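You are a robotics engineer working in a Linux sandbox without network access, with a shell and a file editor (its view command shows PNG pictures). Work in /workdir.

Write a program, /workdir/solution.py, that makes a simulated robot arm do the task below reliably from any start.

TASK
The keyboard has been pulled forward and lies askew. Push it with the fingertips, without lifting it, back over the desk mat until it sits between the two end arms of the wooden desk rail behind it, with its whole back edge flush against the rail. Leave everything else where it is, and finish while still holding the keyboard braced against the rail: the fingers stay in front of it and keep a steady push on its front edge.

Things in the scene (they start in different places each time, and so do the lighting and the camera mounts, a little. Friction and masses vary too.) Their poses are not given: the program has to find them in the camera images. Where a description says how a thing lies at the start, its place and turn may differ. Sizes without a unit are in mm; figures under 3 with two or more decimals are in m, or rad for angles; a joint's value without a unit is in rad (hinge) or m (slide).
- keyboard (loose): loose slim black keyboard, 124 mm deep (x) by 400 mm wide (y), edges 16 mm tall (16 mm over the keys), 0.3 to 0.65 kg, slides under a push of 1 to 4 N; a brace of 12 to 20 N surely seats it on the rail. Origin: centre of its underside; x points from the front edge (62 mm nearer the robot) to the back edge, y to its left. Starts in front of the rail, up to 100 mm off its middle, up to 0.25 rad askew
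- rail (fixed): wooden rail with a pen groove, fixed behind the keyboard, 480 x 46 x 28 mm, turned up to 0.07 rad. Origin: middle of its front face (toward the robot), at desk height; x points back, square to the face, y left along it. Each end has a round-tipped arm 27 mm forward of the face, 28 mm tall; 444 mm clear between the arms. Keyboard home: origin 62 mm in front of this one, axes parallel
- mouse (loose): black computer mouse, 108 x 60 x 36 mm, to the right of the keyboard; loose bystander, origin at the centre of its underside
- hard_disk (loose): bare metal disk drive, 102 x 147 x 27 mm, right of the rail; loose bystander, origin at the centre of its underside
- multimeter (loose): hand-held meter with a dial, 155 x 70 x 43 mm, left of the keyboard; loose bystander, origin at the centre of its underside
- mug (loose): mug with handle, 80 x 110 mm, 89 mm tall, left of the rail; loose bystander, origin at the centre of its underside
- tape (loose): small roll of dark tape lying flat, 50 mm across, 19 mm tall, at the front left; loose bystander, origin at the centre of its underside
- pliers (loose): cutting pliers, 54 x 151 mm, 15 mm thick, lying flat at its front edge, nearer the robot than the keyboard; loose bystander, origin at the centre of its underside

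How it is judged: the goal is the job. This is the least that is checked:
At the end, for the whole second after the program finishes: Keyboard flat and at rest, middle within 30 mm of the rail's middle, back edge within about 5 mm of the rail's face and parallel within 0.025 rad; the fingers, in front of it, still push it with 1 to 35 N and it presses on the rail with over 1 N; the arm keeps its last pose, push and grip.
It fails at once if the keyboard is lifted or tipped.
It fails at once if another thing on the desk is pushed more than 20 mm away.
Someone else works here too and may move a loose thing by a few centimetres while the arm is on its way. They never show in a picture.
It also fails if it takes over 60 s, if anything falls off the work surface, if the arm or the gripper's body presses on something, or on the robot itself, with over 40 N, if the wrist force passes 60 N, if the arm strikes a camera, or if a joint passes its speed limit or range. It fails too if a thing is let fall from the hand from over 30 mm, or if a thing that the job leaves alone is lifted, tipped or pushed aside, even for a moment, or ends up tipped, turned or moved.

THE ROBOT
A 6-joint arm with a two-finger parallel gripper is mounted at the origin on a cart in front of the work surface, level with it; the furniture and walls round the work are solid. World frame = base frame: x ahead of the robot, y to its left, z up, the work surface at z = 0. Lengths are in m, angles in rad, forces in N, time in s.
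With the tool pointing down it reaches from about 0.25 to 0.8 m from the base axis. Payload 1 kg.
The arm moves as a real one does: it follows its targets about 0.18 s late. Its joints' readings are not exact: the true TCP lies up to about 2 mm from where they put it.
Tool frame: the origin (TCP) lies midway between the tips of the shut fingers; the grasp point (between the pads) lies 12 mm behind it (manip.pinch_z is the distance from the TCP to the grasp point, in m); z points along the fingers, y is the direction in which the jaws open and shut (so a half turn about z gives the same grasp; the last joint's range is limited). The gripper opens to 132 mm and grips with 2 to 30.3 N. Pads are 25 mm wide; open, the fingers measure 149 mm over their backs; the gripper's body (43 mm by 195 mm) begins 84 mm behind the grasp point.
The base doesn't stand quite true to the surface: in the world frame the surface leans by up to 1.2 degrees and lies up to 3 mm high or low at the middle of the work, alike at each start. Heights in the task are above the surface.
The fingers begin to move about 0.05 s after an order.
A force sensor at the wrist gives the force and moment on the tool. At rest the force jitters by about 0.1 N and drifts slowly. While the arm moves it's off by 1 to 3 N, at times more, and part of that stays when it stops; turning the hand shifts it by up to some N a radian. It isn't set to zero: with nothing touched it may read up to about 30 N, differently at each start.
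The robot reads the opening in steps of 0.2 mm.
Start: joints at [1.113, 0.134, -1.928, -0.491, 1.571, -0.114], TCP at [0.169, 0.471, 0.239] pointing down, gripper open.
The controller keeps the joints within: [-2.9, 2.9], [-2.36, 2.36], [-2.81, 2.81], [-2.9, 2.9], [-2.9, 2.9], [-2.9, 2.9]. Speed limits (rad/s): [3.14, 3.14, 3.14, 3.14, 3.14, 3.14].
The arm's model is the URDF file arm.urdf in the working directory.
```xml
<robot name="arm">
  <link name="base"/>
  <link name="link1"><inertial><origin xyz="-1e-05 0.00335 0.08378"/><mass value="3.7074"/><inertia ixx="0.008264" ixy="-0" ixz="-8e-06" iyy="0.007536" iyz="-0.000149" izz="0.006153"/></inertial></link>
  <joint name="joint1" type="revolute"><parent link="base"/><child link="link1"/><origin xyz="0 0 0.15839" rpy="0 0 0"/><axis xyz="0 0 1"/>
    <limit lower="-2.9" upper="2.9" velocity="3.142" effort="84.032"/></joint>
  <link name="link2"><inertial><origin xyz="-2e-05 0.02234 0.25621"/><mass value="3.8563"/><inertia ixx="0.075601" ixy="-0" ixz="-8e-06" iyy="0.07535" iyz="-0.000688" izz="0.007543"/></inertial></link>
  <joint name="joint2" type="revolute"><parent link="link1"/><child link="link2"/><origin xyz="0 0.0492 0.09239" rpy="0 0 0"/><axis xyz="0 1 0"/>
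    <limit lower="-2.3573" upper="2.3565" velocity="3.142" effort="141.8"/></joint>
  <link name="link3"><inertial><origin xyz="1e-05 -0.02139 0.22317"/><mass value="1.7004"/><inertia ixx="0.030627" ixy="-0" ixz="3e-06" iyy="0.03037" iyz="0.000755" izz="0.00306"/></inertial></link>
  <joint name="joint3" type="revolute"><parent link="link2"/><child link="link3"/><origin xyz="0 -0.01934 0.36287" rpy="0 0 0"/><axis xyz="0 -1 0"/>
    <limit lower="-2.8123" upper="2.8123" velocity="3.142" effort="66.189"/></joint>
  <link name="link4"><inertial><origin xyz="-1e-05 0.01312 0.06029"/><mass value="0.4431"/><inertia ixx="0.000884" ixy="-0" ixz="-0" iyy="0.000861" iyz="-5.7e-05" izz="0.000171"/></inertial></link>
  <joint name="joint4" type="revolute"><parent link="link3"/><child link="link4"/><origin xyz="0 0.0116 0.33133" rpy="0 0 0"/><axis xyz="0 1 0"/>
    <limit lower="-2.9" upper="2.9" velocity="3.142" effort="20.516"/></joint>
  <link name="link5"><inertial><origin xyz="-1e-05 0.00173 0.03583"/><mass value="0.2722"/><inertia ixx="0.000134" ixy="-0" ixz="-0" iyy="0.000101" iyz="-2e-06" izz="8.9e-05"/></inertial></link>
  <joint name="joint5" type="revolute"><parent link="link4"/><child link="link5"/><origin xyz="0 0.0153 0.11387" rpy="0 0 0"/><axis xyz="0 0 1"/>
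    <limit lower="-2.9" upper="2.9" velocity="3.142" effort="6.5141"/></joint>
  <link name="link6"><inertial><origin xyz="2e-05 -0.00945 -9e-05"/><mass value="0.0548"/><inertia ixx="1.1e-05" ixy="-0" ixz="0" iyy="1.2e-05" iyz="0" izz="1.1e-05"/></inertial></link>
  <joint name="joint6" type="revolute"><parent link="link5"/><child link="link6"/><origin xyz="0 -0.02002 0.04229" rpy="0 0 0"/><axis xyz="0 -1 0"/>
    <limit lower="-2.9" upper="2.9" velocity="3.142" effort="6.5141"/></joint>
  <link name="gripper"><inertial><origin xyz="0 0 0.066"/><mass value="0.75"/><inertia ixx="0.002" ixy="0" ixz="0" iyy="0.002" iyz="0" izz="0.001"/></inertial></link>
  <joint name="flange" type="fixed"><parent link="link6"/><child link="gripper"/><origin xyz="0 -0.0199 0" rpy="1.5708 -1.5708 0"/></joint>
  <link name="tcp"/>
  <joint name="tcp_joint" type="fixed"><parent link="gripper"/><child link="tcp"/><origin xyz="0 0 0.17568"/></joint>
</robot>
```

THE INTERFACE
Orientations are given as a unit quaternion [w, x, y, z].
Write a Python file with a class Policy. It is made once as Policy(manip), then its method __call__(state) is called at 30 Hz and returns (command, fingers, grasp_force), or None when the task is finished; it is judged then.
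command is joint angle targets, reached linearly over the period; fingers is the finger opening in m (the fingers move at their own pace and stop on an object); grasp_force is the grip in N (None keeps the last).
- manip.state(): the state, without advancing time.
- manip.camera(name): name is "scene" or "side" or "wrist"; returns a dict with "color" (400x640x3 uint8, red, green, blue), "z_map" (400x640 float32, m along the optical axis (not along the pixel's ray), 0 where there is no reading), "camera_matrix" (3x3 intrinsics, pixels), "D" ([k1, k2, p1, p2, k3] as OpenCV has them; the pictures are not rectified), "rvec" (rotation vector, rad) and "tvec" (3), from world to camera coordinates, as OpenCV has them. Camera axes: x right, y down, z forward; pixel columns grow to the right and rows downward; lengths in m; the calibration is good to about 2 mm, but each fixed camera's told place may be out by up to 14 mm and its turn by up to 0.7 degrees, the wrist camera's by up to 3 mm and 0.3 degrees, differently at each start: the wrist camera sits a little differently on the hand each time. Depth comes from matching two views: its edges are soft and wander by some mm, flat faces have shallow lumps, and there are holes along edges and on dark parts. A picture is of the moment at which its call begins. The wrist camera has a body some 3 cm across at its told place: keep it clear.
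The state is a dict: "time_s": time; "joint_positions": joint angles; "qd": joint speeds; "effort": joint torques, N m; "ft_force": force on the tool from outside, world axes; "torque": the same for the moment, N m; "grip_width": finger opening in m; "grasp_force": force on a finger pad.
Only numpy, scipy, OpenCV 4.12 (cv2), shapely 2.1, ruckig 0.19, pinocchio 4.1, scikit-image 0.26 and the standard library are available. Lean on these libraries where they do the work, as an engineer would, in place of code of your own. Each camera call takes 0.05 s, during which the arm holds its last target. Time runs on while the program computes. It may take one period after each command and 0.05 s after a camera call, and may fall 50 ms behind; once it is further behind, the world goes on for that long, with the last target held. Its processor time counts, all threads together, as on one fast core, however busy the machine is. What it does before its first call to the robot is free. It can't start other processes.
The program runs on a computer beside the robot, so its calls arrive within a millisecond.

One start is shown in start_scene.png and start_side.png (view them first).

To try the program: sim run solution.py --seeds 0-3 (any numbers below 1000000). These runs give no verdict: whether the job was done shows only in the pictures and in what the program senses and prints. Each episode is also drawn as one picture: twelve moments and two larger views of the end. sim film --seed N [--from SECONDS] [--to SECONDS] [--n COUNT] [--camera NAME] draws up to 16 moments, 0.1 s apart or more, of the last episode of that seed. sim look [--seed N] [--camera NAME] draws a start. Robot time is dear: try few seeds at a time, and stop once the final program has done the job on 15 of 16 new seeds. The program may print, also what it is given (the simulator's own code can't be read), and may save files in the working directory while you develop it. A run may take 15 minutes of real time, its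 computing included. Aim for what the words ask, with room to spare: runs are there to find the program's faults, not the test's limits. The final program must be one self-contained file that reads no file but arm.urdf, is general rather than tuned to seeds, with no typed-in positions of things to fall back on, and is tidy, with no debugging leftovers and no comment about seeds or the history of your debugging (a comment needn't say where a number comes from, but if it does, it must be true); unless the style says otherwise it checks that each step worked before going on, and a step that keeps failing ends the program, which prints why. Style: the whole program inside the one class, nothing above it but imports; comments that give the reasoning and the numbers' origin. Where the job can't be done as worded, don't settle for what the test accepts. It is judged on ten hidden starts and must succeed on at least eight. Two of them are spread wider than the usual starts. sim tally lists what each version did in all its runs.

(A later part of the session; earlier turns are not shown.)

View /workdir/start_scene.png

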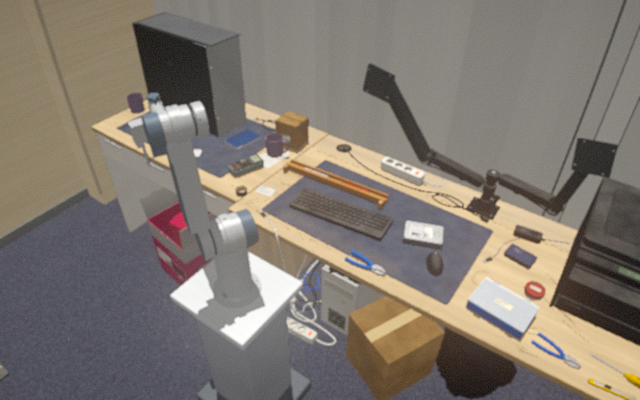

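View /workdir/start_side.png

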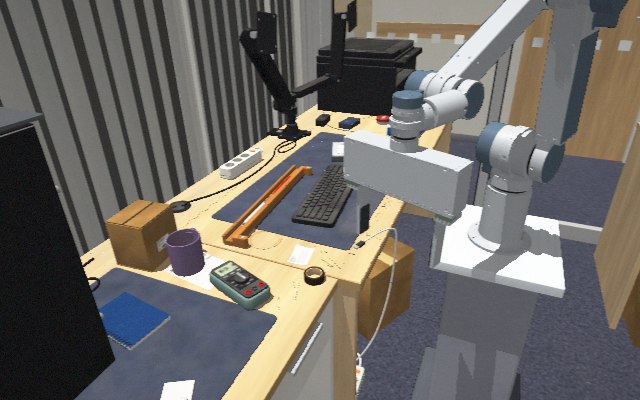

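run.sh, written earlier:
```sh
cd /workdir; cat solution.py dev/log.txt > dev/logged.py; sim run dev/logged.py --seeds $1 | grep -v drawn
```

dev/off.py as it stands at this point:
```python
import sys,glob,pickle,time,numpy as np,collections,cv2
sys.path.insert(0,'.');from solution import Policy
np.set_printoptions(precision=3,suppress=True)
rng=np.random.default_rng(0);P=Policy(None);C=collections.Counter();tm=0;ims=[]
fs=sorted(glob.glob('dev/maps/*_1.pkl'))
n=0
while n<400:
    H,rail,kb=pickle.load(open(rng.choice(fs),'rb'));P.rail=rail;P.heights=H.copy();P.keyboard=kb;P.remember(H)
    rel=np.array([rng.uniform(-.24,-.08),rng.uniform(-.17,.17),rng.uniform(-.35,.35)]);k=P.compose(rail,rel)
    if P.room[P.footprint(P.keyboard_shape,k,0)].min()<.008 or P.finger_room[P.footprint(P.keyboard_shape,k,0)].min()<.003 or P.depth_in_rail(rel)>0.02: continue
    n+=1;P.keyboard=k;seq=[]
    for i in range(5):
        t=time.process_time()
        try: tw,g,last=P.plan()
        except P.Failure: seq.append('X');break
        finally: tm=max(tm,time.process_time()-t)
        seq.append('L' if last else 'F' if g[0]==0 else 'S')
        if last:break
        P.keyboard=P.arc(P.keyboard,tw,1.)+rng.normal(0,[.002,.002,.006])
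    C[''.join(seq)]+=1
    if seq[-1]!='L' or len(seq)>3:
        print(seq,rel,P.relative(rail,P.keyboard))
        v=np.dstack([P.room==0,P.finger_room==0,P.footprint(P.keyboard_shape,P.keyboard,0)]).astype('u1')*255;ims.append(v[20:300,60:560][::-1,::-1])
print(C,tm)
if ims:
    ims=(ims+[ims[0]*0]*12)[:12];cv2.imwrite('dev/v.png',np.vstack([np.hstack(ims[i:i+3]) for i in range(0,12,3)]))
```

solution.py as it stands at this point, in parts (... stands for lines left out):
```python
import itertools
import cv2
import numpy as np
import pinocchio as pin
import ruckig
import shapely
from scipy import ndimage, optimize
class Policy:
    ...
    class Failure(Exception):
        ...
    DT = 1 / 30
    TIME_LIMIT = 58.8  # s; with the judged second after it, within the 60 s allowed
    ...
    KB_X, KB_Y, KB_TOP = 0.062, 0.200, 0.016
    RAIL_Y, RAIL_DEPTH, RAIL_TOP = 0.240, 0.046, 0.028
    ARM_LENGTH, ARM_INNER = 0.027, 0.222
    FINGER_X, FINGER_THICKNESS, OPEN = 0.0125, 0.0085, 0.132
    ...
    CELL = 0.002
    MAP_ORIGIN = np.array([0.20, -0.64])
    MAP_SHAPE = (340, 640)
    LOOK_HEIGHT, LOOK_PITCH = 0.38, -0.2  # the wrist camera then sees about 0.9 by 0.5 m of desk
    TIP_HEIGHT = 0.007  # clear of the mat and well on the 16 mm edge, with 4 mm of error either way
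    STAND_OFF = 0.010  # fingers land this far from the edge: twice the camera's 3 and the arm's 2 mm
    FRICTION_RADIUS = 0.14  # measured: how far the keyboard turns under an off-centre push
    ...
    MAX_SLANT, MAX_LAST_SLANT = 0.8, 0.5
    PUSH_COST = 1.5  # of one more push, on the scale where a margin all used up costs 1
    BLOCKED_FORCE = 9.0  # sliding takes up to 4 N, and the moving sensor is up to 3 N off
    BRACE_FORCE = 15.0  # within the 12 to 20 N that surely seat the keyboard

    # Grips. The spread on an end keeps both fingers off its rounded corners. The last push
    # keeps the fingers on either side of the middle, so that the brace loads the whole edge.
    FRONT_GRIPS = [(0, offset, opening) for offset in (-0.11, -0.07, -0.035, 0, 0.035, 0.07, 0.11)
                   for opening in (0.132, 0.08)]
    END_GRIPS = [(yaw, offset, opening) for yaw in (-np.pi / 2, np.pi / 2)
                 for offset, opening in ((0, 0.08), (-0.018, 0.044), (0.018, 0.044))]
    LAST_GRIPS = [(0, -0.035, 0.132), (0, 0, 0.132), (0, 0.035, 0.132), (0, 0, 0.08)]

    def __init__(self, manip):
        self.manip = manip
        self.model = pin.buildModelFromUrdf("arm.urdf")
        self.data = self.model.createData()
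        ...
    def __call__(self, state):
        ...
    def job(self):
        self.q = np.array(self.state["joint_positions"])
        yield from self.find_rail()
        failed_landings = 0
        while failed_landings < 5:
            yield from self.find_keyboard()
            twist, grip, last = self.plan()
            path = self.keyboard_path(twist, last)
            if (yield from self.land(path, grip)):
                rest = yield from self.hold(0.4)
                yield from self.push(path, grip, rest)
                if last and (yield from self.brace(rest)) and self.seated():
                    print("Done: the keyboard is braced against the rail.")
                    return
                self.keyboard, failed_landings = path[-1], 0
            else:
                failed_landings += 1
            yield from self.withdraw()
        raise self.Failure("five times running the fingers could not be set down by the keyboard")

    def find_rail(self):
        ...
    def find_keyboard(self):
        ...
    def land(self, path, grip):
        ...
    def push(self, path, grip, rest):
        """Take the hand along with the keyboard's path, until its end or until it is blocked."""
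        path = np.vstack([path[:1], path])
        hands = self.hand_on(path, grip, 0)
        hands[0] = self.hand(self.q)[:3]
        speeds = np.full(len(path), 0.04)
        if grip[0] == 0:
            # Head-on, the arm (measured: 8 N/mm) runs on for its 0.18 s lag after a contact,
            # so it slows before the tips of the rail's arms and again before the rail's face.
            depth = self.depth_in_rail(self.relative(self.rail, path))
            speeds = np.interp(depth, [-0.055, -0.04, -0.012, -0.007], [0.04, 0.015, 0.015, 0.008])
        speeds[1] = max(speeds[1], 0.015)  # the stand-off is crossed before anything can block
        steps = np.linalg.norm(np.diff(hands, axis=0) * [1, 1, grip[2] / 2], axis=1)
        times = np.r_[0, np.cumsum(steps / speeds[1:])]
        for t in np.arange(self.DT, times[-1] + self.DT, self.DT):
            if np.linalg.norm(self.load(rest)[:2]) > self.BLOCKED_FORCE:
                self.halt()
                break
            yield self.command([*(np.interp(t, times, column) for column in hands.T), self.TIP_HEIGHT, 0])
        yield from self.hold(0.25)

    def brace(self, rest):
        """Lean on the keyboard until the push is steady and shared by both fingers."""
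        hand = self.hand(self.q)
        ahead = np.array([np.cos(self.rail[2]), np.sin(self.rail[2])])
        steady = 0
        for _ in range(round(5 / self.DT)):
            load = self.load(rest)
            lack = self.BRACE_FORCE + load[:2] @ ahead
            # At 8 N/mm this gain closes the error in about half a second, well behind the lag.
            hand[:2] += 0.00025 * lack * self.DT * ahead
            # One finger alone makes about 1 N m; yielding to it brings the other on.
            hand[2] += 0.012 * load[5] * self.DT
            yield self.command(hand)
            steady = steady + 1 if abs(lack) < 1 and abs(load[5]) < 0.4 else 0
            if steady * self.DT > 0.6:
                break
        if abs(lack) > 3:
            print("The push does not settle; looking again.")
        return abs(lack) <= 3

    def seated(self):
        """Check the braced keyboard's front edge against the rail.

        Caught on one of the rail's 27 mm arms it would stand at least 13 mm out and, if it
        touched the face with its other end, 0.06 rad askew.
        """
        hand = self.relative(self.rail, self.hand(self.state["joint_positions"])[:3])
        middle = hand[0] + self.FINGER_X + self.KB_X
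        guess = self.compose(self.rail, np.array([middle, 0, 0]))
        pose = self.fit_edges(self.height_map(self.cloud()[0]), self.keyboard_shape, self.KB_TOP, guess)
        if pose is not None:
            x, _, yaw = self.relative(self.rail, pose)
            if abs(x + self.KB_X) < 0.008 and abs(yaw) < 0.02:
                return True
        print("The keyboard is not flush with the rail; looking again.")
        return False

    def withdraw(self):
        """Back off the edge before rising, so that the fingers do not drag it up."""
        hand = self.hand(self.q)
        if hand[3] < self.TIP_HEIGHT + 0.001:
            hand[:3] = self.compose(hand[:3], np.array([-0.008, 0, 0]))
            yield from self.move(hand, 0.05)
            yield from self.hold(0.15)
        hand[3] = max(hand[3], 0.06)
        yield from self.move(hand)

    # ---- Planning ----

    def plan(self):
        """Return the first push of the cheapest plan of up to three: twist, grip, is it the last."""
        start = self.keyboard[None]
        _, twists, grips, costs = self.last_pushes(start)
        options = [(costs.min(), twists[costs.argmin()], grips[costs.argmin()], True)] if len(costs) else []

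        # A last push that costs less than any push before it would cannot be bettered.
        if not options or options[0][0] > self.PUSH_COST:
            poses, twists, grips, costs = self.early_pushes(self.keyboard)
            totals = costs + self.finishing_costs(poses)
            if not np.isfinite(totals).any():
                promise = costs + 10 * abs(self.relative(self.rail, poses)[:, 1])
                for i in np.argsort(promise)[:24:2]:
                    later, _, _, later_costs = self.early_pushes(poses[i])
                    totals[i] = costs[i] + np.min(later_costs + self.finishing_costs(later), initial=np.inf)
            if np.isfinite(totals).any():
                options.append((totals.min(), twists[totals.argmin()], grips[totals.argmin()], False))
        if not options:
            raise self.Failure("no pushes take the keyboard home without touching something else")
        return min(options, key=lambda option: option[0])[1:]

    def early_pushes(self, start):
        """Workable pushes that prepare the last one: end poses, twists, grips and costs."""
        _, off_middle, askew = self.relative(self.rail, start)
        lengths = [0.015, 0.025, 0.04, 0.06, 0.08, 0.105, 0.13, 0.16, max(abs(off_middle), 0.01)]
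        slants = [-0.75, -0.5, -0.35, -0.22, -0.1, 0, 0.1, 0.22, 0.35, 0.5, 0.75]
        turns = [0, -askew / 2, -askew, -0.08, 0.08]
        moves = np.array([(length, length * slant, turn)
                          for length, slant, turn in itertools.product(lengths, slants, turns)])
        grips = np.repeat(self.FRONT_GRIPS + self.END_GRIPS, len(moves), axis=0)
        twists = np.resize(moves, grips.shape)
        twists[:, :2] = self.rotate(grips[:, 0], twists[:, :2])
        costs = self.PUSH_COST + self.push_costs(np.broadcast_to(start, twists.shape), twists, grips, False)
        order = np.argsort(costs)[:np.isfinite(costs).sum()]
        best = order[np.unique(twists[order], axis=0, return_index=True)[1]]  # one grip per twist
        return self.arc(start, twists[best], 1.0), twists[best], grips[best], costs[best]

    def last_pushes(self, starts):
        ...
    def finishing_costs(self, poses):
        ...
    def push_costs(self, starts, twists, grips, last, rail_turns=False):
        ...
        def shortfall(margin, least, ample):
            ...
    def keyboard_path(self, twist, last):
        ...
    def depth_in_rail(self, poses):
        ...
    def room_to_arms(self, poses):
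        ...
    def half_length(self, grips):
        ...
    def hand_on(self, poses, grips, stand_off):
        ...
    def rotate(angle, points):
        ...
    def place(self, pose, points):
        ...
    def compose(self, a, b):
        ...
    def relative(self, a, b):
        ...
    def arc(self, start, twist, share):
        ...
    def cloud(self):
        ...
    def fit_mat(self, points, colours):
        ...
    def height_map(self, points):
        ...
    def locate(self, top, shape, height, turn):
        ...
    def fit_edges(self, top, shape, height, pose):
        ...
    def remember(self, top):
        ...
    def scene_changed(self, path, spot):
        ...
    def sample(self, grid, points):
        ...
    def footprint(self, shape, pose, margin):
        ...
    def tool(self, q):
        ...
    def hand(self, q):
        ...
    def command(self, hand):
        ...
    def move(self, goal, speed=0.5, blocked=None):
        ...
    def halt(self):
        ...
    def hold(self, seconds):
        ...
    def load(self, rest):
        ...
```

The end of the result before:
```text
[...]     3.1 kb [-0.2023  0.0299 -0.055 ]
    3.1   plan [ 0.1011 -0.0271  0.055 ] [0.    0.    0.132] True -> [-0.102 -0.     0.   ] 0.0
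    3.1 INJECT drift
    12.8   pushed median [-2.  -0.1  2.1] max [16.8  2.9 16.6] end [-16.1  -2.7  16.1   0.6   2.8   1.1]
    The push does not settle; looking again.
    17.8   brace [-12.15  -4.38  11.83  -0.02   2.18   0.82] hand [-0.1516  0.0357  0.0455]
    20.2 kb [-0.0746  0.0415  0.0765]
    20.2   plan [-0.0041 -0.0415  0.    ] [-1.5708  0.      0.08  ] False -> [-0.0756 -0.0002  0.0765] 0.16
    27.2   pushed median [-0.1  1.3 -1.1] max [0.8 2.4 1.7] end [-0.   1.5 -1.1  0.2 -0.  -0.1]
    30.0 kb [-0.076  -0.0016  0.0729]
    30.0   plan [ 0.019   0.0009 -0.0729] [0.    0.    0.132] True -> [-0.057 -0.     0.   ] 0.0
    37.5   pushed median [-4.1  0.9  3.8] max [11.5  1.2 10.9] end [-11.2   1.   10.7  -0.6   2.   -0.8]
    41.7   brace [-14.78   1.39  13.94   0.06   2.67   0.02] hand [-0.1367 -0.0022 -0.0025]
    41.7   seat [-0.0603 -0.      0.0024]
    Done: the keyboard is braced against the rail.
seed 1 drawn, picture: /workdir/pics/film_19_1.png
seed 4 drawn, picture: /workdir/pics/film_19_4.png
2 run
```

```bash
cd /workdir; python3 - <<'E'
s=open('solution.py').read()
def R(a,b):
    global s
    assert s.count(a)==1,a
    s=s.replace(a,b)
R("""                self.keyboard, failed_landings = path[-1], 0
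            else:
                failed_landings += 1
            yield from self.withdraw()
""","""                yield from self.back_off()
                self.keyboard, failed_landings = path[-1], 0
            else:
                failed_landings += 1
            hand = self.hand(self.q)
            hand[3] = max(hand[3], 0.06)  # straight up, until over the things nearby
            yield from self.move(hand)
""")
a=s.index("    def withdraw(self):");b=s.index("    # ---- Planning")
s=s[:a]+'''    def back_off(self):
        """Leave the edge before rising, so that the fingers do not drag it up."""
        hand = self.hand(self.q)
        hand[:3] = self.compose(hand[:3], np.array([-0.008, 0, 0]))
        yield from self.move(hand, 0.05)
        yield from self.hold(0.15)

'''+s[b:]
R("""        for t in np.arange(self.DT, times[-1] + self.DT, self.DT):
            if np.linalg.norm(self.load(rest)[:2]) > self.BLOCKED_FORCE:
                self.halt()
                break
            yield self.command([*(np.interp(t, times, column) for column in hands.T), self.TIP_HEIGHT, 0])
""","""        height = self.TIP_HEIGHT
        for t in np.arange(self.DT, times[-1] + self.DT, self.DT):
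            load = self.load(rest)
            if np.linalg.norm(load[:2]) > self.BLOCKED_FORCE:
                self.halt()
                break
            # Measured, the fingertips bear down about as hard as they push, which adds to the
            # friction; ease them up by at most 2 mm while that is more than the sensor's error.
            height = min(height + 0.0004 * max(load[2] - 3.5, 0) * self.DT, self.TIP_HEIGHT + 0.002)
            yield self.command([*(np.interp(t, times, column) for column in hands.T), height, 0])
""")
R("""        hand = self.hand(self.q)
        ahead =""","""        if self.pushed_to() < -self.KB_X - self.ARM_LENGTH / 2:
            print("The keyboard is caught short of the rail; looking again.")
            return False
        hand = self.hand(self.q)
        ahead =""")
R("""        hand = self.relative(self.rail, self.hand(self.state["joint_positions"])[:3])
        middle = hand[0] + self.FINGER_X + self.KB_X
        guess = self.compose(self.rail, np.array([middle, 0, 0]))
""","""        guess = self.compose(self.rail, np.array([self.pushed_to(), 0, 0]))
""")
R("""    def back_off(self):""",'''    def pushed_to(self):
        """Where the keyboard's middle is along the rail's x, if the fingers touch its front edge."""
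        hand = self.relative(self.rail, self.hand(self.state["joint_positions"])[:3])
        return hand[0] + self.FINGER_X + self.KB_X

    def back_off(self):''')
R("""        # A last push that costs less than any push before it would cannot be bettered.
        if not options or options[0][0] > self.PUSH_COST:""","""        # Look for a longer plan only if it could be cheaper and the time (up to 28 s for two
        # pushes) is still there, or if there is no other way.
        if not options or (options[0][0] > self.PUSH_COST and self.state["time_s"] < self.TIME_LIMIT - 28):""")
R("((0, 0.08), (-0.018, 0.044), (0.018, 0.044))]","((0, 0.08), (-0.018, 0.044), (0.018, 0.044),\n                                         (-0.035, 0.018), (0.035, 0.018))]")
R("-0.35, -0.22, -0.1, 0, 0.1, 0.22, 0.35,","-0.33, -0.19, -0.09, 0, 0.09, 0.19, 0.33,")
open('solution.py','w').write(s)
E
sed -i 's/    for i in range(5):/    for i in range(5):\n        P.state={"time_s":3+12*i}/' dev/off.py; OMP_NUM_THREADS=1 python3 dev/off.py; bash dev/run.sh 6-9
```

```text
['S', 'F', 'F', 'L'] [-0.229  0.125  0.094] [-0.133  0.036 -0.08 ]
['X'] [-0.205 -0.144  0.036] [-0.205 -0.144  0.036]
['X'] [-0.134 -0.099 -0.072] [-0.134 -0.099 -0.072]
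['S', 'F', 'F', 'L'] [-0.164  0.133 -0.193] [-0.152  0.051 -0.28 ]
['X'] [-0.13  -0.129 -0.315] [-0.13  -0.129 -0.315]
['X'] [-0.109 -0.086  0.072] [-0.109 -0.086  0.072]
['S', 'S', 'F', 'L'] [-0.131  0.123 -0.261] [-0.1    0.014 -0.002]
Counter({'SL': 234, 'L': 132, 'FSL': 13, 'FL': 12, 'X': 4, 'SFFL': 2, 'SFL': 2, 'SSFL': 1}) 2.085938080000002
seed 6: ran (17.7 s, 0.47 s of it while the program computed)
  peaks (forces smoothed over 0.04 s; joint_speed as a share of its limit): {'wrist_N': 21.75, 'joint_speed': 0.48}
  printed:
    1.7 id 5422 rail [ 0.65    0.0185 -0.0125] kb [-0.1483 -0.0423 -0.0473] mat z 0.0025
    3.0 kb [-0.1493 -0.0412 -0.0462]
    3.0   plan [0.0666 0.0327 0.0462] [ 0.    -0.035  0.132] True -> [-0.082 -0.01  -0.   ] 0.0
    13.9   pushed median [-1.6 -0.5  1.1] max [13.8  3.  12.9] end [-12.6   2.6  12.5   0.    2.2  -0.5]
    16.4   brace [-14.99   1.48  15.68   0.18   2.63   0.02] hand [-0.1354 -0.045  -0.0041]
    16.4   seat [-0.0602 -0.     -0.007 ]
    Done: the keyboard is braced against the rail.
seed 7: ran (27.02 s, 0.82 s of it while the program computed)
  peaks (forces smoothed over 0.04 s; joint_speed as a share of its limit): {'wrist_N': 20.52, 'joint_speed': 0.64}
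  printed:
    1.7 id 2874 rail [ 0.6578 -0.0078 -0.034 ] kb [-0.1228  0.0585  0.1568] mat z 0.0023
    3.0 kb [-0.1227  0.0583  0.1534]
    3.0   plan [ 0.0054 -0.06   -0.08  ] [-1.5708  0.      0.08  ] False -> [-0.1105 -0.0007  0.0734] 0.2
    10.6   pushed median [-0.1  0.7 -0.5] max [0.5 1.7 1.1] end [-0.2  0.7 -0.1  0.1  0.  -0. ]
    13.3 kb [-0.1112 -0.0018  0.0742]
    13.3   plan [ 0.0292  0.0007 -0.0742] [0.    0.035 0.132] True -> [-0.082 -0.    -0.   ] 0.0
    23.6   pushed median [-0.8 -0.1  0.6] max [13.   1.  12.9] end [-9.9  0.3  8.4 -0.5  1.8 -0.5]
    25.7   brace [-15.02  -0.85  13.75  -0.16   2.66   0.01] hand [-0.1349  0.0351 -0.0035]
    25.7   seat [-0.0599  0.     -0.0036]
    Done: the keyboard is braced against the rail.
seed 8: ran (18.58 s, 0.62 s of it while the program computed)
  peaks (forces smoothed over 0.04 s; joint_speed as a share of its limit): {'wrist_N': 20.0, 'joint_speed': 0.48}; upsets: ['keyboard was moved 16 mm at 4.0 s']
  printed:
    1.7 id 191 rail [ 0.6706 -0.0454  0.0371] kb [-0.1011 -0.0057 -0.0868] mat z -0.0009
    2.9 kb [-0.1013 -0.007  -0.0857]
    2.9   plan [0.034  0.0084 0.0857] [ 0.    -0.035  0.132] True -> [-0.067 -0.     0.   ] 0.0
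    4.2 changed at 0.16
    Something has moved; looking again.
    5.5 kb [-0.0918  0.0061 -0.0841]
    5.5   plan [ 0.025  -0.0051  0.0841] [ 0.    -0.035  0.132] True -> [-0.067  0.    -0.   ] 0.0
    15.2   pushed median [-0.4  0.1 -0.1] max [12.7  3.7 10.8] end [-11.   -3.   10.1   0.2   2.    0.8]
    17.2   brace [-14.7    0.62  13.13   0.21   2.65   0.03] hand [-0.135  -0.0365  0.0042]
    17.2   seat [-0.061   0.     -0.0004]
    Done: the keyboard is braced against the rail.
seed 9: ran (30.22 s, 0.82 s of it while the program computed)
  peaks (forces smoothed over 0.04 s; joint_speed as a share of its limit): {'wrist_N': 19.94, 'joint_speed': 0.67}
  printed:
    1.7 id 5374 rail [ 0.6692 -0.0962  0.0387] kb [-0.1818  0.1644  0.1114] mat z -0.0012
    3.1 kb [-0.1827  0.1631  0.1124]
    3.1   plan [ 0.0144 -0.16   -0.1124] [-1.5708  0.      0.08  ] False -> [-0.1593  0.0042  0.    ] 0.2
    13.2   pushed median [-0.   0.9 -0.9] max [0.8 2.5 2.2] end [-0.3  0.5 -0.7  0.2  0.  -0.1]
    16.0 kb [-0.1614  0.0011 -0.0011]
    16.0   plan [ 0.0594 -0.001   0.0011] [0.    0.    0.132] True -> [-0.102 -0.     0.   ] 0.0
    26.4   pushed median [-1.3  0.1 -0.4] max [12.7  0.8  9.9] end [-12.2  -0.5   9.9   0.1   2.2   0.4]
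    28.9   brace [-14.94   1.35  13.21   0.24   2.62  -0.  ] hand [-0.1369 -0.      0.0011]
    28.9   seat [-0.0611  0.      0.0027]
    Done: the keyboard is braced against the rail.
4 run
```

```bash
cd /workdir; sed -n 1,235p solution.py; awk 'length>120' solution.py; sim run solution.py --seeds 1000-1007
```

```text
import itertools

import cv2
import numpy as np
import pinocchio as pin
import ruckig
import shapely
from scipy import ndimage, optimize


class Policy:
    """Pushes the keyboard home with two spread fingertips and holds it against the rail.

    The wrist camera's depth gives a height map with the rail, the keyboard and all else in it.
    Two fingertips on one edge steer the keyboard along an arc as if it were fixed to the hand,
    so a short search finds the pushes, on its front or its ends, that take it home past the
    other things. Only the first push of a plan is made; then the arm looks and plans again.

    Everything is in the frame of the mat's top (the world frame with the lean taken out).
    A pose is (x, y, yaw); a hand pose is (x, y, yaw, height, pitch); a twist is a push's travel
    (x, y, turn) in the keyboard's own axes; a grip is (yaw of the hand on the keyboard, offset
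    of the hand along the pushed edge, finger opening).
    """

    class Failure(Exception):
        """A step that cannot be made to work; it ends the program."""

    DT = 1 / 30
    TIME_LIMIT = 58.8  # s; with the judged second after it, within the 60 s allowed

    # Sizes from the task; KB_X, KB_Y, RAIL_Y and FINGER_X are half sizes.
    KB_X, KB_Y, KB_TOP = 0.062, 0.200, 0.016
    RAIL_Y, RAIL_DEPTH, RAIL_TOP = 0.240, 0.046, 0.028
    ARM_LENGTH, ARM_INNER = 0.027, 0.222
    FINGER_X, FINGER_THICKNESS, OPEN = 0.0125, 0.0085, 0.132

    # The height map covers the desk within the arm's reach.
    CELL = 0.002
    MAP_ORIGIN = np.array([0.20, -0.64])
    MAP_SHAPE = (340, 640)

    LOOK_HEIGHT, LOOK_PITCH = 0.38, -0.2  # the wrist camera then sees about 0.9 by 0.5 m of desk
    TIP_HEIGHT = 0.007  # clear of the mat and well on the 16 mm edge, with 4 mm of error either way
    STAND_OFF = 0.010  # fingers land this far from the edge: twice the camera's 3 and the arm's 2 mm

    FRICTION_RADIUS = 0.14  # measured: how far the keyboard turns under an off-centre push
    # Sideways over forward travel. Measured, the fingertips start to slip near 1; the last
    # push keeps further from that, as no look follows to put a slip right.
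    MAX_SLANT, MAX_LAST_SLANT = 0.8, 0.5
    PUSH_COST = 1.5  # of one more push, on the scale where a margin all used up costs 1
    BLOCKED_FORCE = 9.0  # sliding takes up to 4 N, and the moving sensor is up to 3 N off
    BRACE_FORCE = 15.0  # within the 12 to 20 N that surely seat the keyboard

    # Grips. The spread on an end keeps both fingers off its rounded corners. The last push
    # keeps the fingers on either side of the middle, so that the brace loads the whole edge.
    FRONT_GRIPS = [(0, offset, opening) for offset in (-0.11, -0.07, -0.035, 0, 0.035, 0.07, 0.11)
                   for opening in (0.132, 0.08)]
    END_GRIPS = [(yaw, offset, opening) for yaw in (-np.pi / 2, np.pi / 2)
                 for offset, opening in ((0, 0.08), (-0.018, 0.044), (0.018, 0.044),
                                         (-0.035, 0.018), (0.035, 0.018))]
    LAST_GRIPS = [(0, -0.035, 0.132), (0, 0, 0.132), (0, 0.035, 0.132), (0, 0, 0.08)]

    def __init__(self, manip):
        self.manip = manip
        self.model = pin.buildModelFromUrdf("arm.urdf")
        self.data = self.model.createData()
        self.tcp = self.model.getFrameId("tcp")
        self.keyboard_shape = shapely.box(-self.KB_X, -self.KB_Y, self.KB_X, self.KB_Y)
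        self.rail_shape = shapely.difference(
            shapely.box(-self.ARM_LENGTH, -self.RAIL_Y, self.RAIL_DEPTH, self.RAIL_Y),
            shapely.box(-1, -self.ARM_INNER, 0, self.ARM_INNER))
        self.outline = np.array(self.keyboard_shape.segmentize(0.016).exterior.coords)
        self.mat = pin.SE3.Identity()
        self.heights = np.full(self.MAP_SHAPE, np.nan, np.float32)
        self.opening = self.OPEN
        self.state = self.q = self.rays = self.eye = None
        self.rail = self.keyboard = self.room = self.finger_room = None
        self.steps = self.job()

    def __call__(self, state):
        self.state = state
        try:
            if state["time_s"] > self.TIME_LIMIT:
                raise self.Failure("the time is up and the keyboard is not seated")
            q = next(self.steps, None)
        except self.Failure as reason:
            print(f"Giving up: {reason}")
            return None
        return None if q is None else (q, self.opening, 20.0)

    # ---- The job ----

    def job(self):
        self.q = np.array(self.state["joint_positions"])
        yield from self.find_rail()
        failed_landings = 0
        while failed_landings < 5:
            yield from self.find_keyboard()
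            twist, grip, last = self.plan()
            path = self.keyboard_path(twist, last)
            if (yield from self.land(path, grip)):
                rest = yield from self.hold(0.4)
                yield from self.push(path, grip, rest)
                if last and (yield from self.brace(rest)) and self.seated():
                    print("Done: the keyboard is braced against the rail.")
                    return
                yield from self.back_off()
                self.keyboard, failed_landings = path[-1], 0
            else:
                failed_landings += 1
            hand = self.hand(self.q)
            hand[3] = max(hand[3], 0.06)  # straight up, until over the things nearby
            yield from self.move(hand)
        raise self.Failure("five times running the fingers could not be set down by the keyboard")

    def find_rail(self):
        """Find the mat's plane and the rail, looking at the middle of the arm's reach first."""
        for x, y in ((0.52, 0), (0.56, -0.1), (0.56, 0.1)):
            yield from self.move([x, y, 0, self.LOOK_HEIGHT, self.LOOK_PITCH])
            yield from self.hold(0.3)
            points, colours = self.cloud()
            self.fit_mat(points, colours)
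            top = self.height_map(points)
            self.keyboard = self.locate(top, self.keyboard_shape, self.KB_TOP, 0.6)
            if self.keyboard is not None:
                top[self.footprint(self.keyboard_shape, self.keyboard, 0.004)] = 0
                self.rail = self.locate(top, self.rail_shape, self.RAIL_TOP, 0.2)
            if self.rail is not None:
                self.remember(top)
                return
        raise self.Failure("the rail and the keyboard are not to be seen")

    def find_keyboard(self):
        """Look from a little in front of the keyboard, where the fingers hide nothing near it."""
        self.opening = self.OPEN
        for shift in (-0.10, -0.04, -0.14):
            x, y = self.keyboard[:2]
            yield from self.move([max(x + shift, 0.34), y, 0, self.LOOK_HEIGHT, self.LOOK_PITCH])
            yield from self.hold(0.3)
            top = self.height_map(self.cloud()[0])
            pose = self.locate(top, self.keyboard_shape, self.KB_TOP, 0.6)
            if pose is not None:
                self.keyboard = pose
                self.remember(top)
                return
        raise self.Failure("the keyboard is not to be seen")

    def land(self, path, grip):
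        """Lower the fingers beside the edge; False if the scene has changed or they touch something."""
        self.opening = grip[2]
        spot = self.hand_on(path[0], grip, self.STAND_OFF)
        # Stops for a look: with the keyboard's ends still in view, then above the tallest
        # thing that may lie beside it (43 mm), then just above the keyboard itself.
        for height in (0.16, 0.06, 0.028):
            yield from self.move([*spot, height, 0])
            yield from self.hold(0.2)
            if self.scene_changed(path, spot):
                print("Something has moved; looking again.")
                return False
        rest = yield from self.hold(0.2)
        free = yield from self.move([*spot, self.TIP_HEIGHT, 0], 0.02, lambda: self.load(rest)[2] > 6)
        if not free:
            print("The fingers touched something on the way down; looking again.")
        return free

    def push(self, path, grip, rest):
        """Take the hand along with the keyboard's path, until its end or until it is blocked."""
        path = np.vstack([path[:1], path])
        hands = self.hand_on(path, grip, 0)
        hands[0] = self.hand(self.q)[:3]
        speeds = np.full(len(path), 0.04)
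        if grip[0] == 0:
            # Head-on, the arm (measured: 8 N/mm) runs on for its 0.18 s lag after a contact,
            # so it slows before the tips of the rail's arms and again before the rail's face.
            depth = self.depth_in_rail(self.relative(self.rail, path))
            speeds = np.interp(depth, [-0.055, -0.04, -0.012, -0.007], [0.04, 0.015, 0.015, 0.008])
        speeds[1] = max(speeds[1], 0.015)  # the stand-off is crossed before anything can block
        steps = np.linalg.norm(np.diff(hands, axis=0) * [1, 1, grip[2] / 2], axis=1)
        times = np.r_[0, np.cumsum(steps / speeds[1:])]
        height = self.TIP_HEIGHT
        for t in np.arange(self.DT, times[-1] + self.DT, self.DT):
            load = self.load(rest)
            if np.linalg.norm(load[:2]) > self.BLOCKED_FORCE:
                self.halt()
                break
            # Measured, the fingertips bear down about as hard as they push, which adds to the
            # friction; ease them up by at most 2 mm while that is more than the sensor's error.
            height = min(height + 0.0004 * max(load[2] - 3.5, 0) * self.DT, self.TIP_HEIGHT + 0.002)
            yield self.command([*(np.interp(t, times, column) for column in hands.T), height, 0])
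        yield from self.hold(0.25)

    def brace(self, rest):
        """Lean on the keyboard until the push is steady and shared by both fingers."""
        if self.pushed_to() < -self.KB_X - self.ARM_LENGTH / 2:
            print("The keyboard is caught short of the rail; looking again.")
            return False
        hand = self.hand(self.q)
        ahead = np.array([np.cos(self.rail[2]), np.sin(self.rail[2])])
        steady = 0
        for _ in range(round(5 / self.DT)):
            load = self.load(rest)
            lack = self.BRACE_FORCE + load[:2] @ ahead
            # At 8 N/mm this gain closes the error in about half a second, well behind the lag.
            hand[:2] += 0.00025 * lack * self.DT * ahead
            # One finger alone makes about 1 N m; yielding to it brings the other on.
            hand[2] += 0.012 * load[5] * self.DT
            yield self.command(hand)
            steady = steady + 1 if abs(lack) < 1 and abs(load[5]) < 0.4 else 0
            if steady * self.DT > 0.6:
                break
        if abs(lack) > 3:
            print("The push does not settle; looking again.")
        return abs(lack) <= 3

    def seated(self):
        """Check the braced keyboard's front edge against the rail.

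        Caught on one of the rail's 27 mm arms it would stand at least 13 mm out and, if it
        touched the face with its other end, 0.06 rad askew.
        """
        guess = self.compose(self.rail, np.array([self.pushed_to(), 0, 0]))
        pose = self.fit_edges(self.height_map(self.cloud()[0]), self.keyboard_shape, self.KB_TOP, guess)
        if pose is not None:
            x, _, yaw = self.relative(self.rail, pose)
            if abs(x + self.KB_X) < 0.008 and abs(yaw) < 0.02:
                return True
        print("The keyboard is not flush with the rail; looking again.")
        return False

    def pushed_to(self):
        """Where the keyboard's middle is along the rail's x, if the fingers touch its front edge."""
        hand = self.relative(self.rail, self.hand(self.state["joint_positions"])[:3])
        return hand[0] + self.FINGER_X + self.KB_X

    def back_off(self):
seed 1000: ran (31.63 s, 1.1 s of it while the program computed)
  peaks (forces smoothed over 0.04 s; joint_speed as a share of its limit): {'wrist_N': 19.07, 'joint_speed': 0.63}; upsets: ['keyboard was moved 30 mm at 4.0 s']
  printed:
    Something has moved; looking again.
    Done: the keyboard is braced against the rail.
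seed 1001: ran (22.25 s, 0.62 s of it while the program computed)
  peaks (forces smoothed over 0.04 s; joint_speed as a share of its limit): {'wrist_N': 19.5, 'joint_speed': 0.48}; upsets: ['keyboard was moved 31 mm at 4.1 s']
  printed:
    Something has moved; looking again.
    Done: the keyboard is braced against the rail.
seed 1002: ran (19.05 s, 0.45 s of it while the program computed)
  peaks (forces smoothed over 0.04 s; joint_speed as a share of its limit): {'wrist_N': 20.78, 'joint_speed': 0.48}
  printed:
    Done: the keyboard is braced against the rail.
seed 1003: ran (31.33 s, 1.23 s of it while the program computed)
  peaks (forces smoothed over 0.04 s; joint_speed as a share of its limit): {'wrist_N': 20.78, 'joint_speed': 0.64}; upsets: ['keyboard was moved 34 mm at 4.3 s']
  printed:
    Something has moved; looking again.
    Done: the keyboard is braced against the rail.
seed 1004: ran (36.12 s, 1.17 s of it while the program computed)
  peaks (forces smoothed over 0.04 s; joint_speed as a share of its limit): {'wrist_N': 21.0, 'joint_speed': 0.69}; upsets: ['keyboard was moved 32 mm at 5.6 s']
  printed:
    Something has moved; looking again.
    Done: the keyboard is braced against the rail.
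seed 1005: ran (26.73 s, 0.83 s of it while the program computed)
  peaks (forces smoothed over 0.04 s; joint_speed as a share of its limit): {'wrist_N': 20.6, 'joint_speed': 0.65}
  printed:
    Done: the keyboard is braced against the rail.
seed 1006: ran (34.79 s, 1.34 s of it while the program computed)
  peaks (forces smoothed over 0.04 s; joint_speed as a share of its limit): {'wrist_N': 20.87, 'joint_speed': 0.63}; upsets: ['keyboard was moved 27 mm at 6.0 s']
  printed:
    Something has moved; looking again.
    Done: the keyboard is braced against the rail.
seed 1007: ran (20.49 s, 0.59 s of it while the program computed)
  peaks (forces smoothed over 0.04 s; joint_speed as a share of its limit): {'wrist_N': 20.6, 'joint_speed': 0.48}; upsets: ['keyboard was moved 19 mm at 3.9 s']
  printed:
    Something has moved; looking again.
    Done: the keyboard is braced against the rail.
seed 1000 drawn, picture: /workdir/pics/film_31_1000.png
seed 1001 drawn, picture: /workdir/pics/film_31_1001.png
seed 1002 drawn, picture: /workdir/pics/film_31_1002.png
seed 1003 drawn, picture: /workdir/pics/film_31_1003.png
seed 1004 drawn, picture: /workdir/pics/film_31_1004.png
seed 1005 drawn, picture: /workdir/pics/film_31_1005.png
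seed 1006 drawn, picture: /workdir/pics/film_31_1006.png
seed 1007 drawn, picture: /workdir/pics/film_31_1007.png
8 run
```

```bash
cd /workdir; sim run solution.py --seeds 1008-1015 | grep -v drawn; python3 - <<'E'
import cv2,glob,numpy as np
ims=[]
for s in range(1000,1016):
    im=cv2.imread(glob.glob(f'pics/film_*_{s}.png')[0])[820:1020,730:1010]
    im=cv2.resize(cv2.convertScaleAbs(im,alpha=1.7),None,fx=1.75,fy=1.75,interpolation=cv2.INTER_CUBIC)
    cv2.putText(im,str(s),(5,20),0,.7,(0,255,255),2);ims.append(im)
cv2.imwrite('dev/v.png',np.vstack([np.hstack(ims[i:i+4]) for i in range(0,16,4)]))
E
```

View /workdir/dev/v.png

```text
seed 1008: ran (22.87 s, 0.61 s of it while the program computed)
  peaks (forces smoothed over 0.04 s; joint_speed as a share of its limit): {'wrist_N': 20.18, 'joint_speed': 0.48}; upsets: ['keyboard was moved 19 mm at 4.1 s']
  printed:
    Something has moved; looking again.
    Done: the keyboard is braced against the rail.
seed 1009: ran (34.84 s, 1.43 s of it while the program computed)
  peaks (forces smoothed over 0.04 s; joint_speed as a share of its limit): {'wrist_N': 20.07, 'joint_speed': 0.66}; upsets: ['keyboard was moved 32 mm at 5.7 s']
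  printed:
    Something has moved; looking again.
    Done: the keyboard is braced against the rail.
seed 1010: ran (16.68 s, 0.45 s of it while the program computed)
  peaks (forces smoothed over 0.04 s; joint_speed as a share of its limit): {'wrist_N': 20.81, 'joint_speed': 0.48}
  printed:
    Done: the keyboard is braced against the rail.
seed 1011: ran (22.07 s, 0.6 s of it while the program computed)
  peaks (forces smoothed over 0.04 s; joint_speed as a share of its limit): {'wrist_N': 20.15, 'joint_speed': 0.48}; upsets: ['keyboard was moved 32 mm at 4.0 s']
  printed:
    Something has moved; looking again.
    Done: the keyboard is braced against the rail.
seed 1012: ran (18.62 s, 0.42 s of it while the program computed)
  peaks (forces smoothed over 0.04 s; joint_speed as a share of its limit): {'wrist_N': 19.31, 'joint_speed': 0.48}
  printed:
    Done: the keyboard is braced against the rail.
seed 1013: ran (28.7 s, 0.97 s of it while the program computed)
  peaks (forces smoothed over 0.04 s; joint_speed as a share of its limit): {'wrist_N': 19.71, 'joint_speed': 0.63}; upsets: ['keyboard was moved 30 mm at 3.9 s']
  printed:
    Something has moved; looking again.
    Done: the keyboard is braced against the rail.
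seed 1014: ran (18.61 s, 0.44 s of it while the program computed)
  peaks (forces smoothed over 0.04 s; joint_speed as a share of its limit): {'wrist_N': 20.1, 'joint_speed': 0.48}
  printed:
    Done: the keyboard is braced against the rail.
seed 1015: ran (26.05 s, 0.93 s of it while the program computed)
  peaks (forces smoothed over 0.04 s; joint_speed as a share of its limit): {'wrist_N': 22.49, 'joint_speed': 0.55}; upsets: ['keyboard was moved 29 mm at 6.0 s']
  printed:
    Something has moved; looking again.
    Done: the keyboard is braced against the rail.
8 run
```

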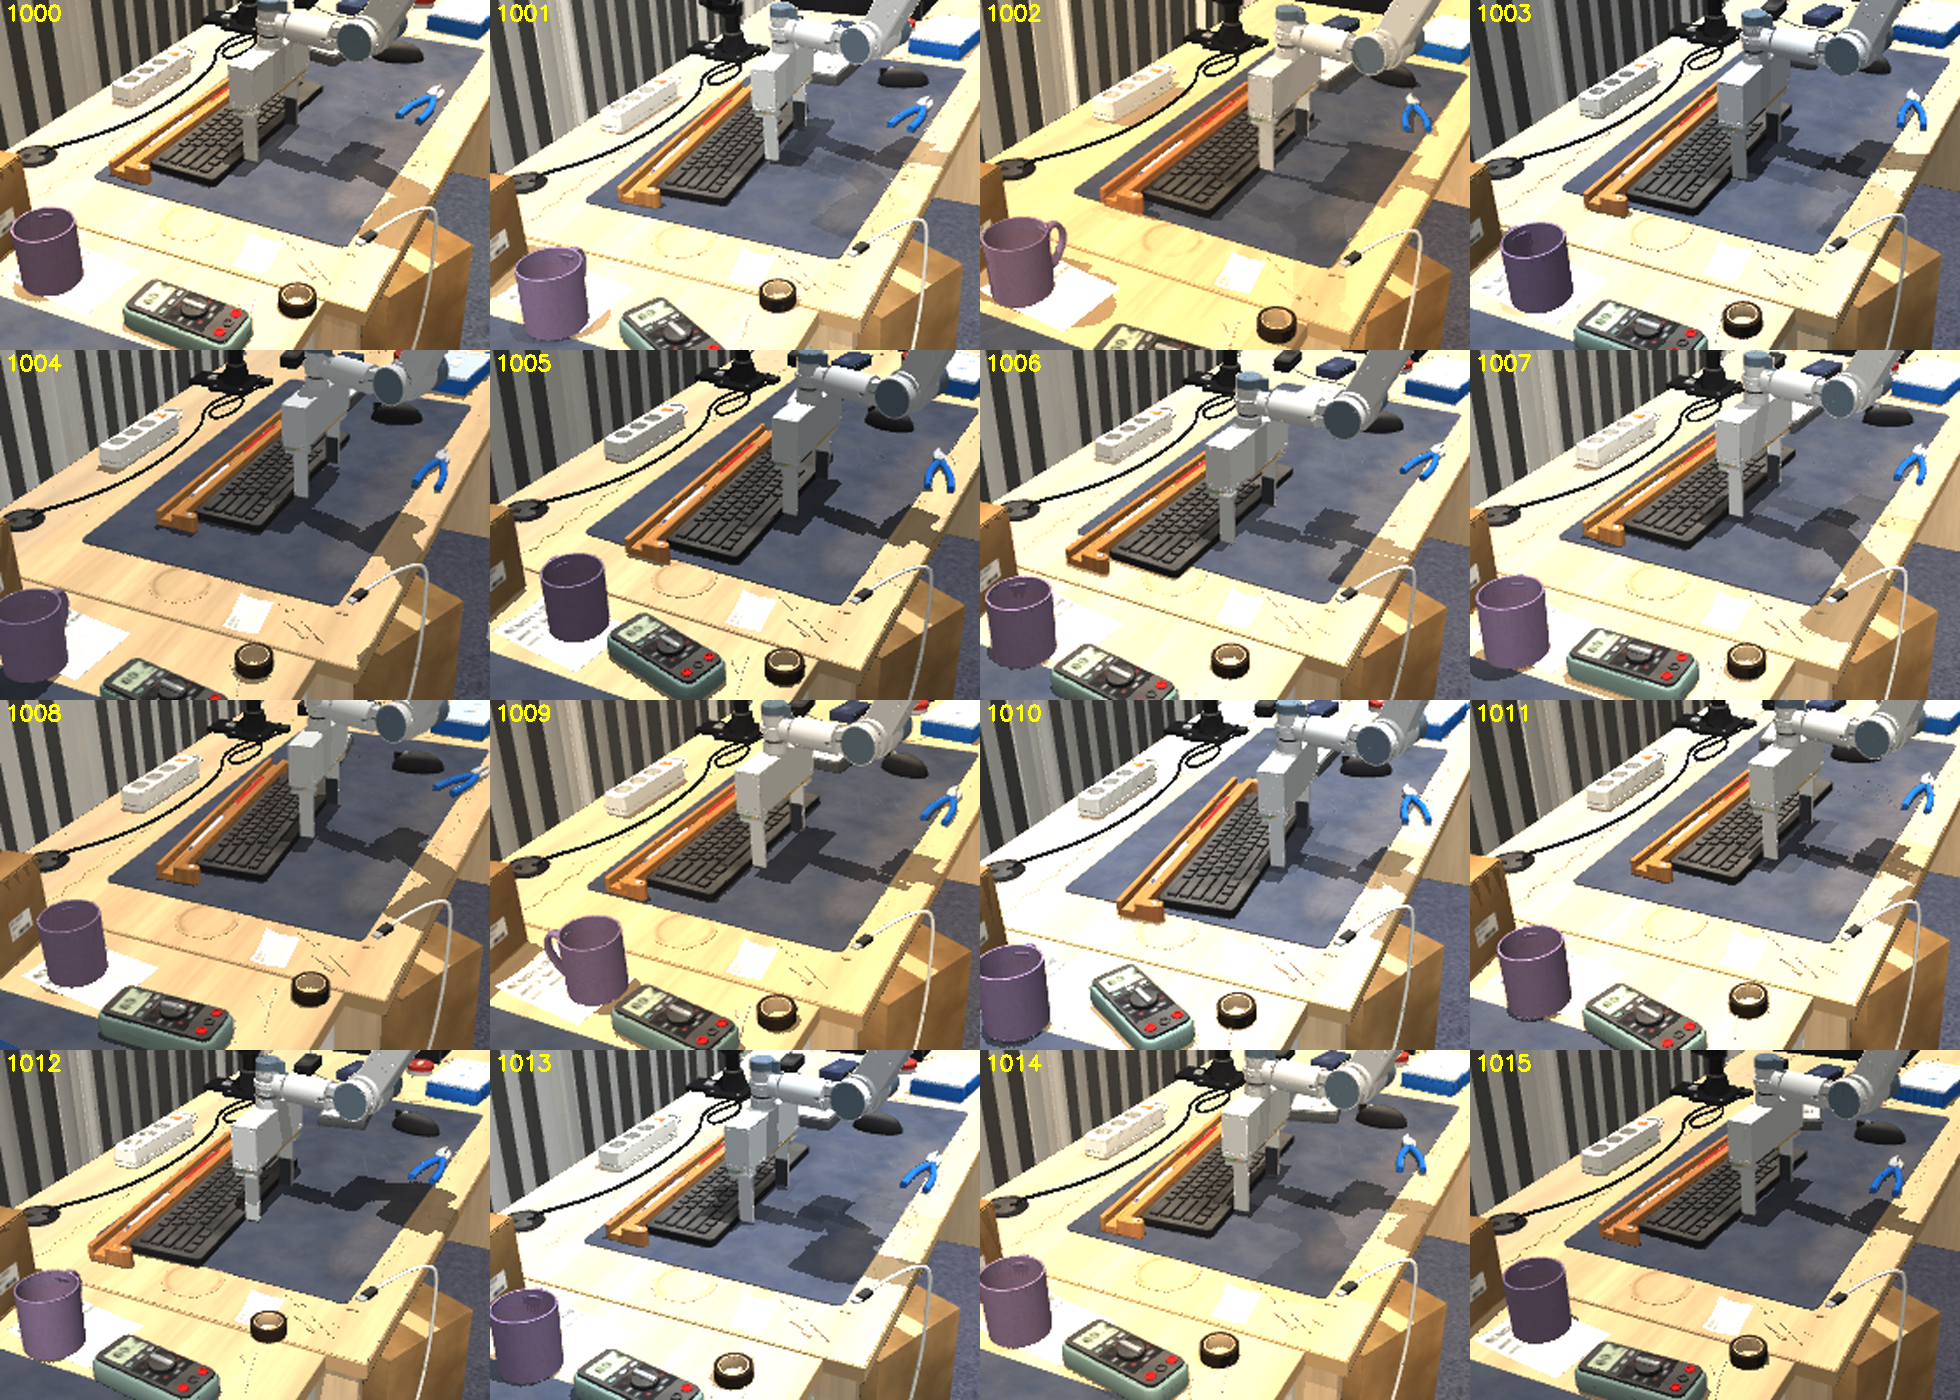

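```bash
cd /workdir; sim tally; grep -n -i "seed\|debug\|pickle\|open(" solution.py
```

```text
version 1, dev/p0.py: 1 runs, on seeds 0; peak wrist force 0 N, highest fall 0 mm, largest shift of a thing to be left alone 0 mm
version 2, dev/p1.py: 6 runs, on seeds 0-5; peak wrist force 1 N, highest fall 0 mm, largest shift of a thing to be left alone 0 mm
version 3, dev/p2.py: 1 runs, on seeds 0; peak wrist force 26 N, highest fall 0 mm, largest shift of a thing to be left alone 0 mm
version 4, dev/logged.py: 4 runs, on seeds 0-3; peak wrist force 21 N, highest fall 0 mm, largest shift of a thing to be left alone 0 mm
version 5, dev/p3.py: 1 runs, on seeds 0; peak wrist force 1 N, highest fall 0 mm, largest shift of a thing to be left alone 0 mm
version 6, dev/logged.py: 4 runs, on seeds 0-1,4-5; peak wrist force 22 N, highest fall 0 mm, largest shift of a thing to be left alone 0 mm
version 7, dev/p4.py: 2 runs, on seeds 1,4; peak wrist force 23 N, highest fall 0 mm, largest shift of a thing to be left alone 0 mm
version 8, dev/logged.py: 4 runs, on seeds 6-9; peak wrist force 22 N, highest fall 0 mm, largest shift of a thing to be left alone 0 mm
version 9, solution.py as it stands: 16 runs, on seeds 1000-1015; peak wrist force 22 N, highest fall 0 mm, largest shift of a thing to be left alone 0 mm
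```

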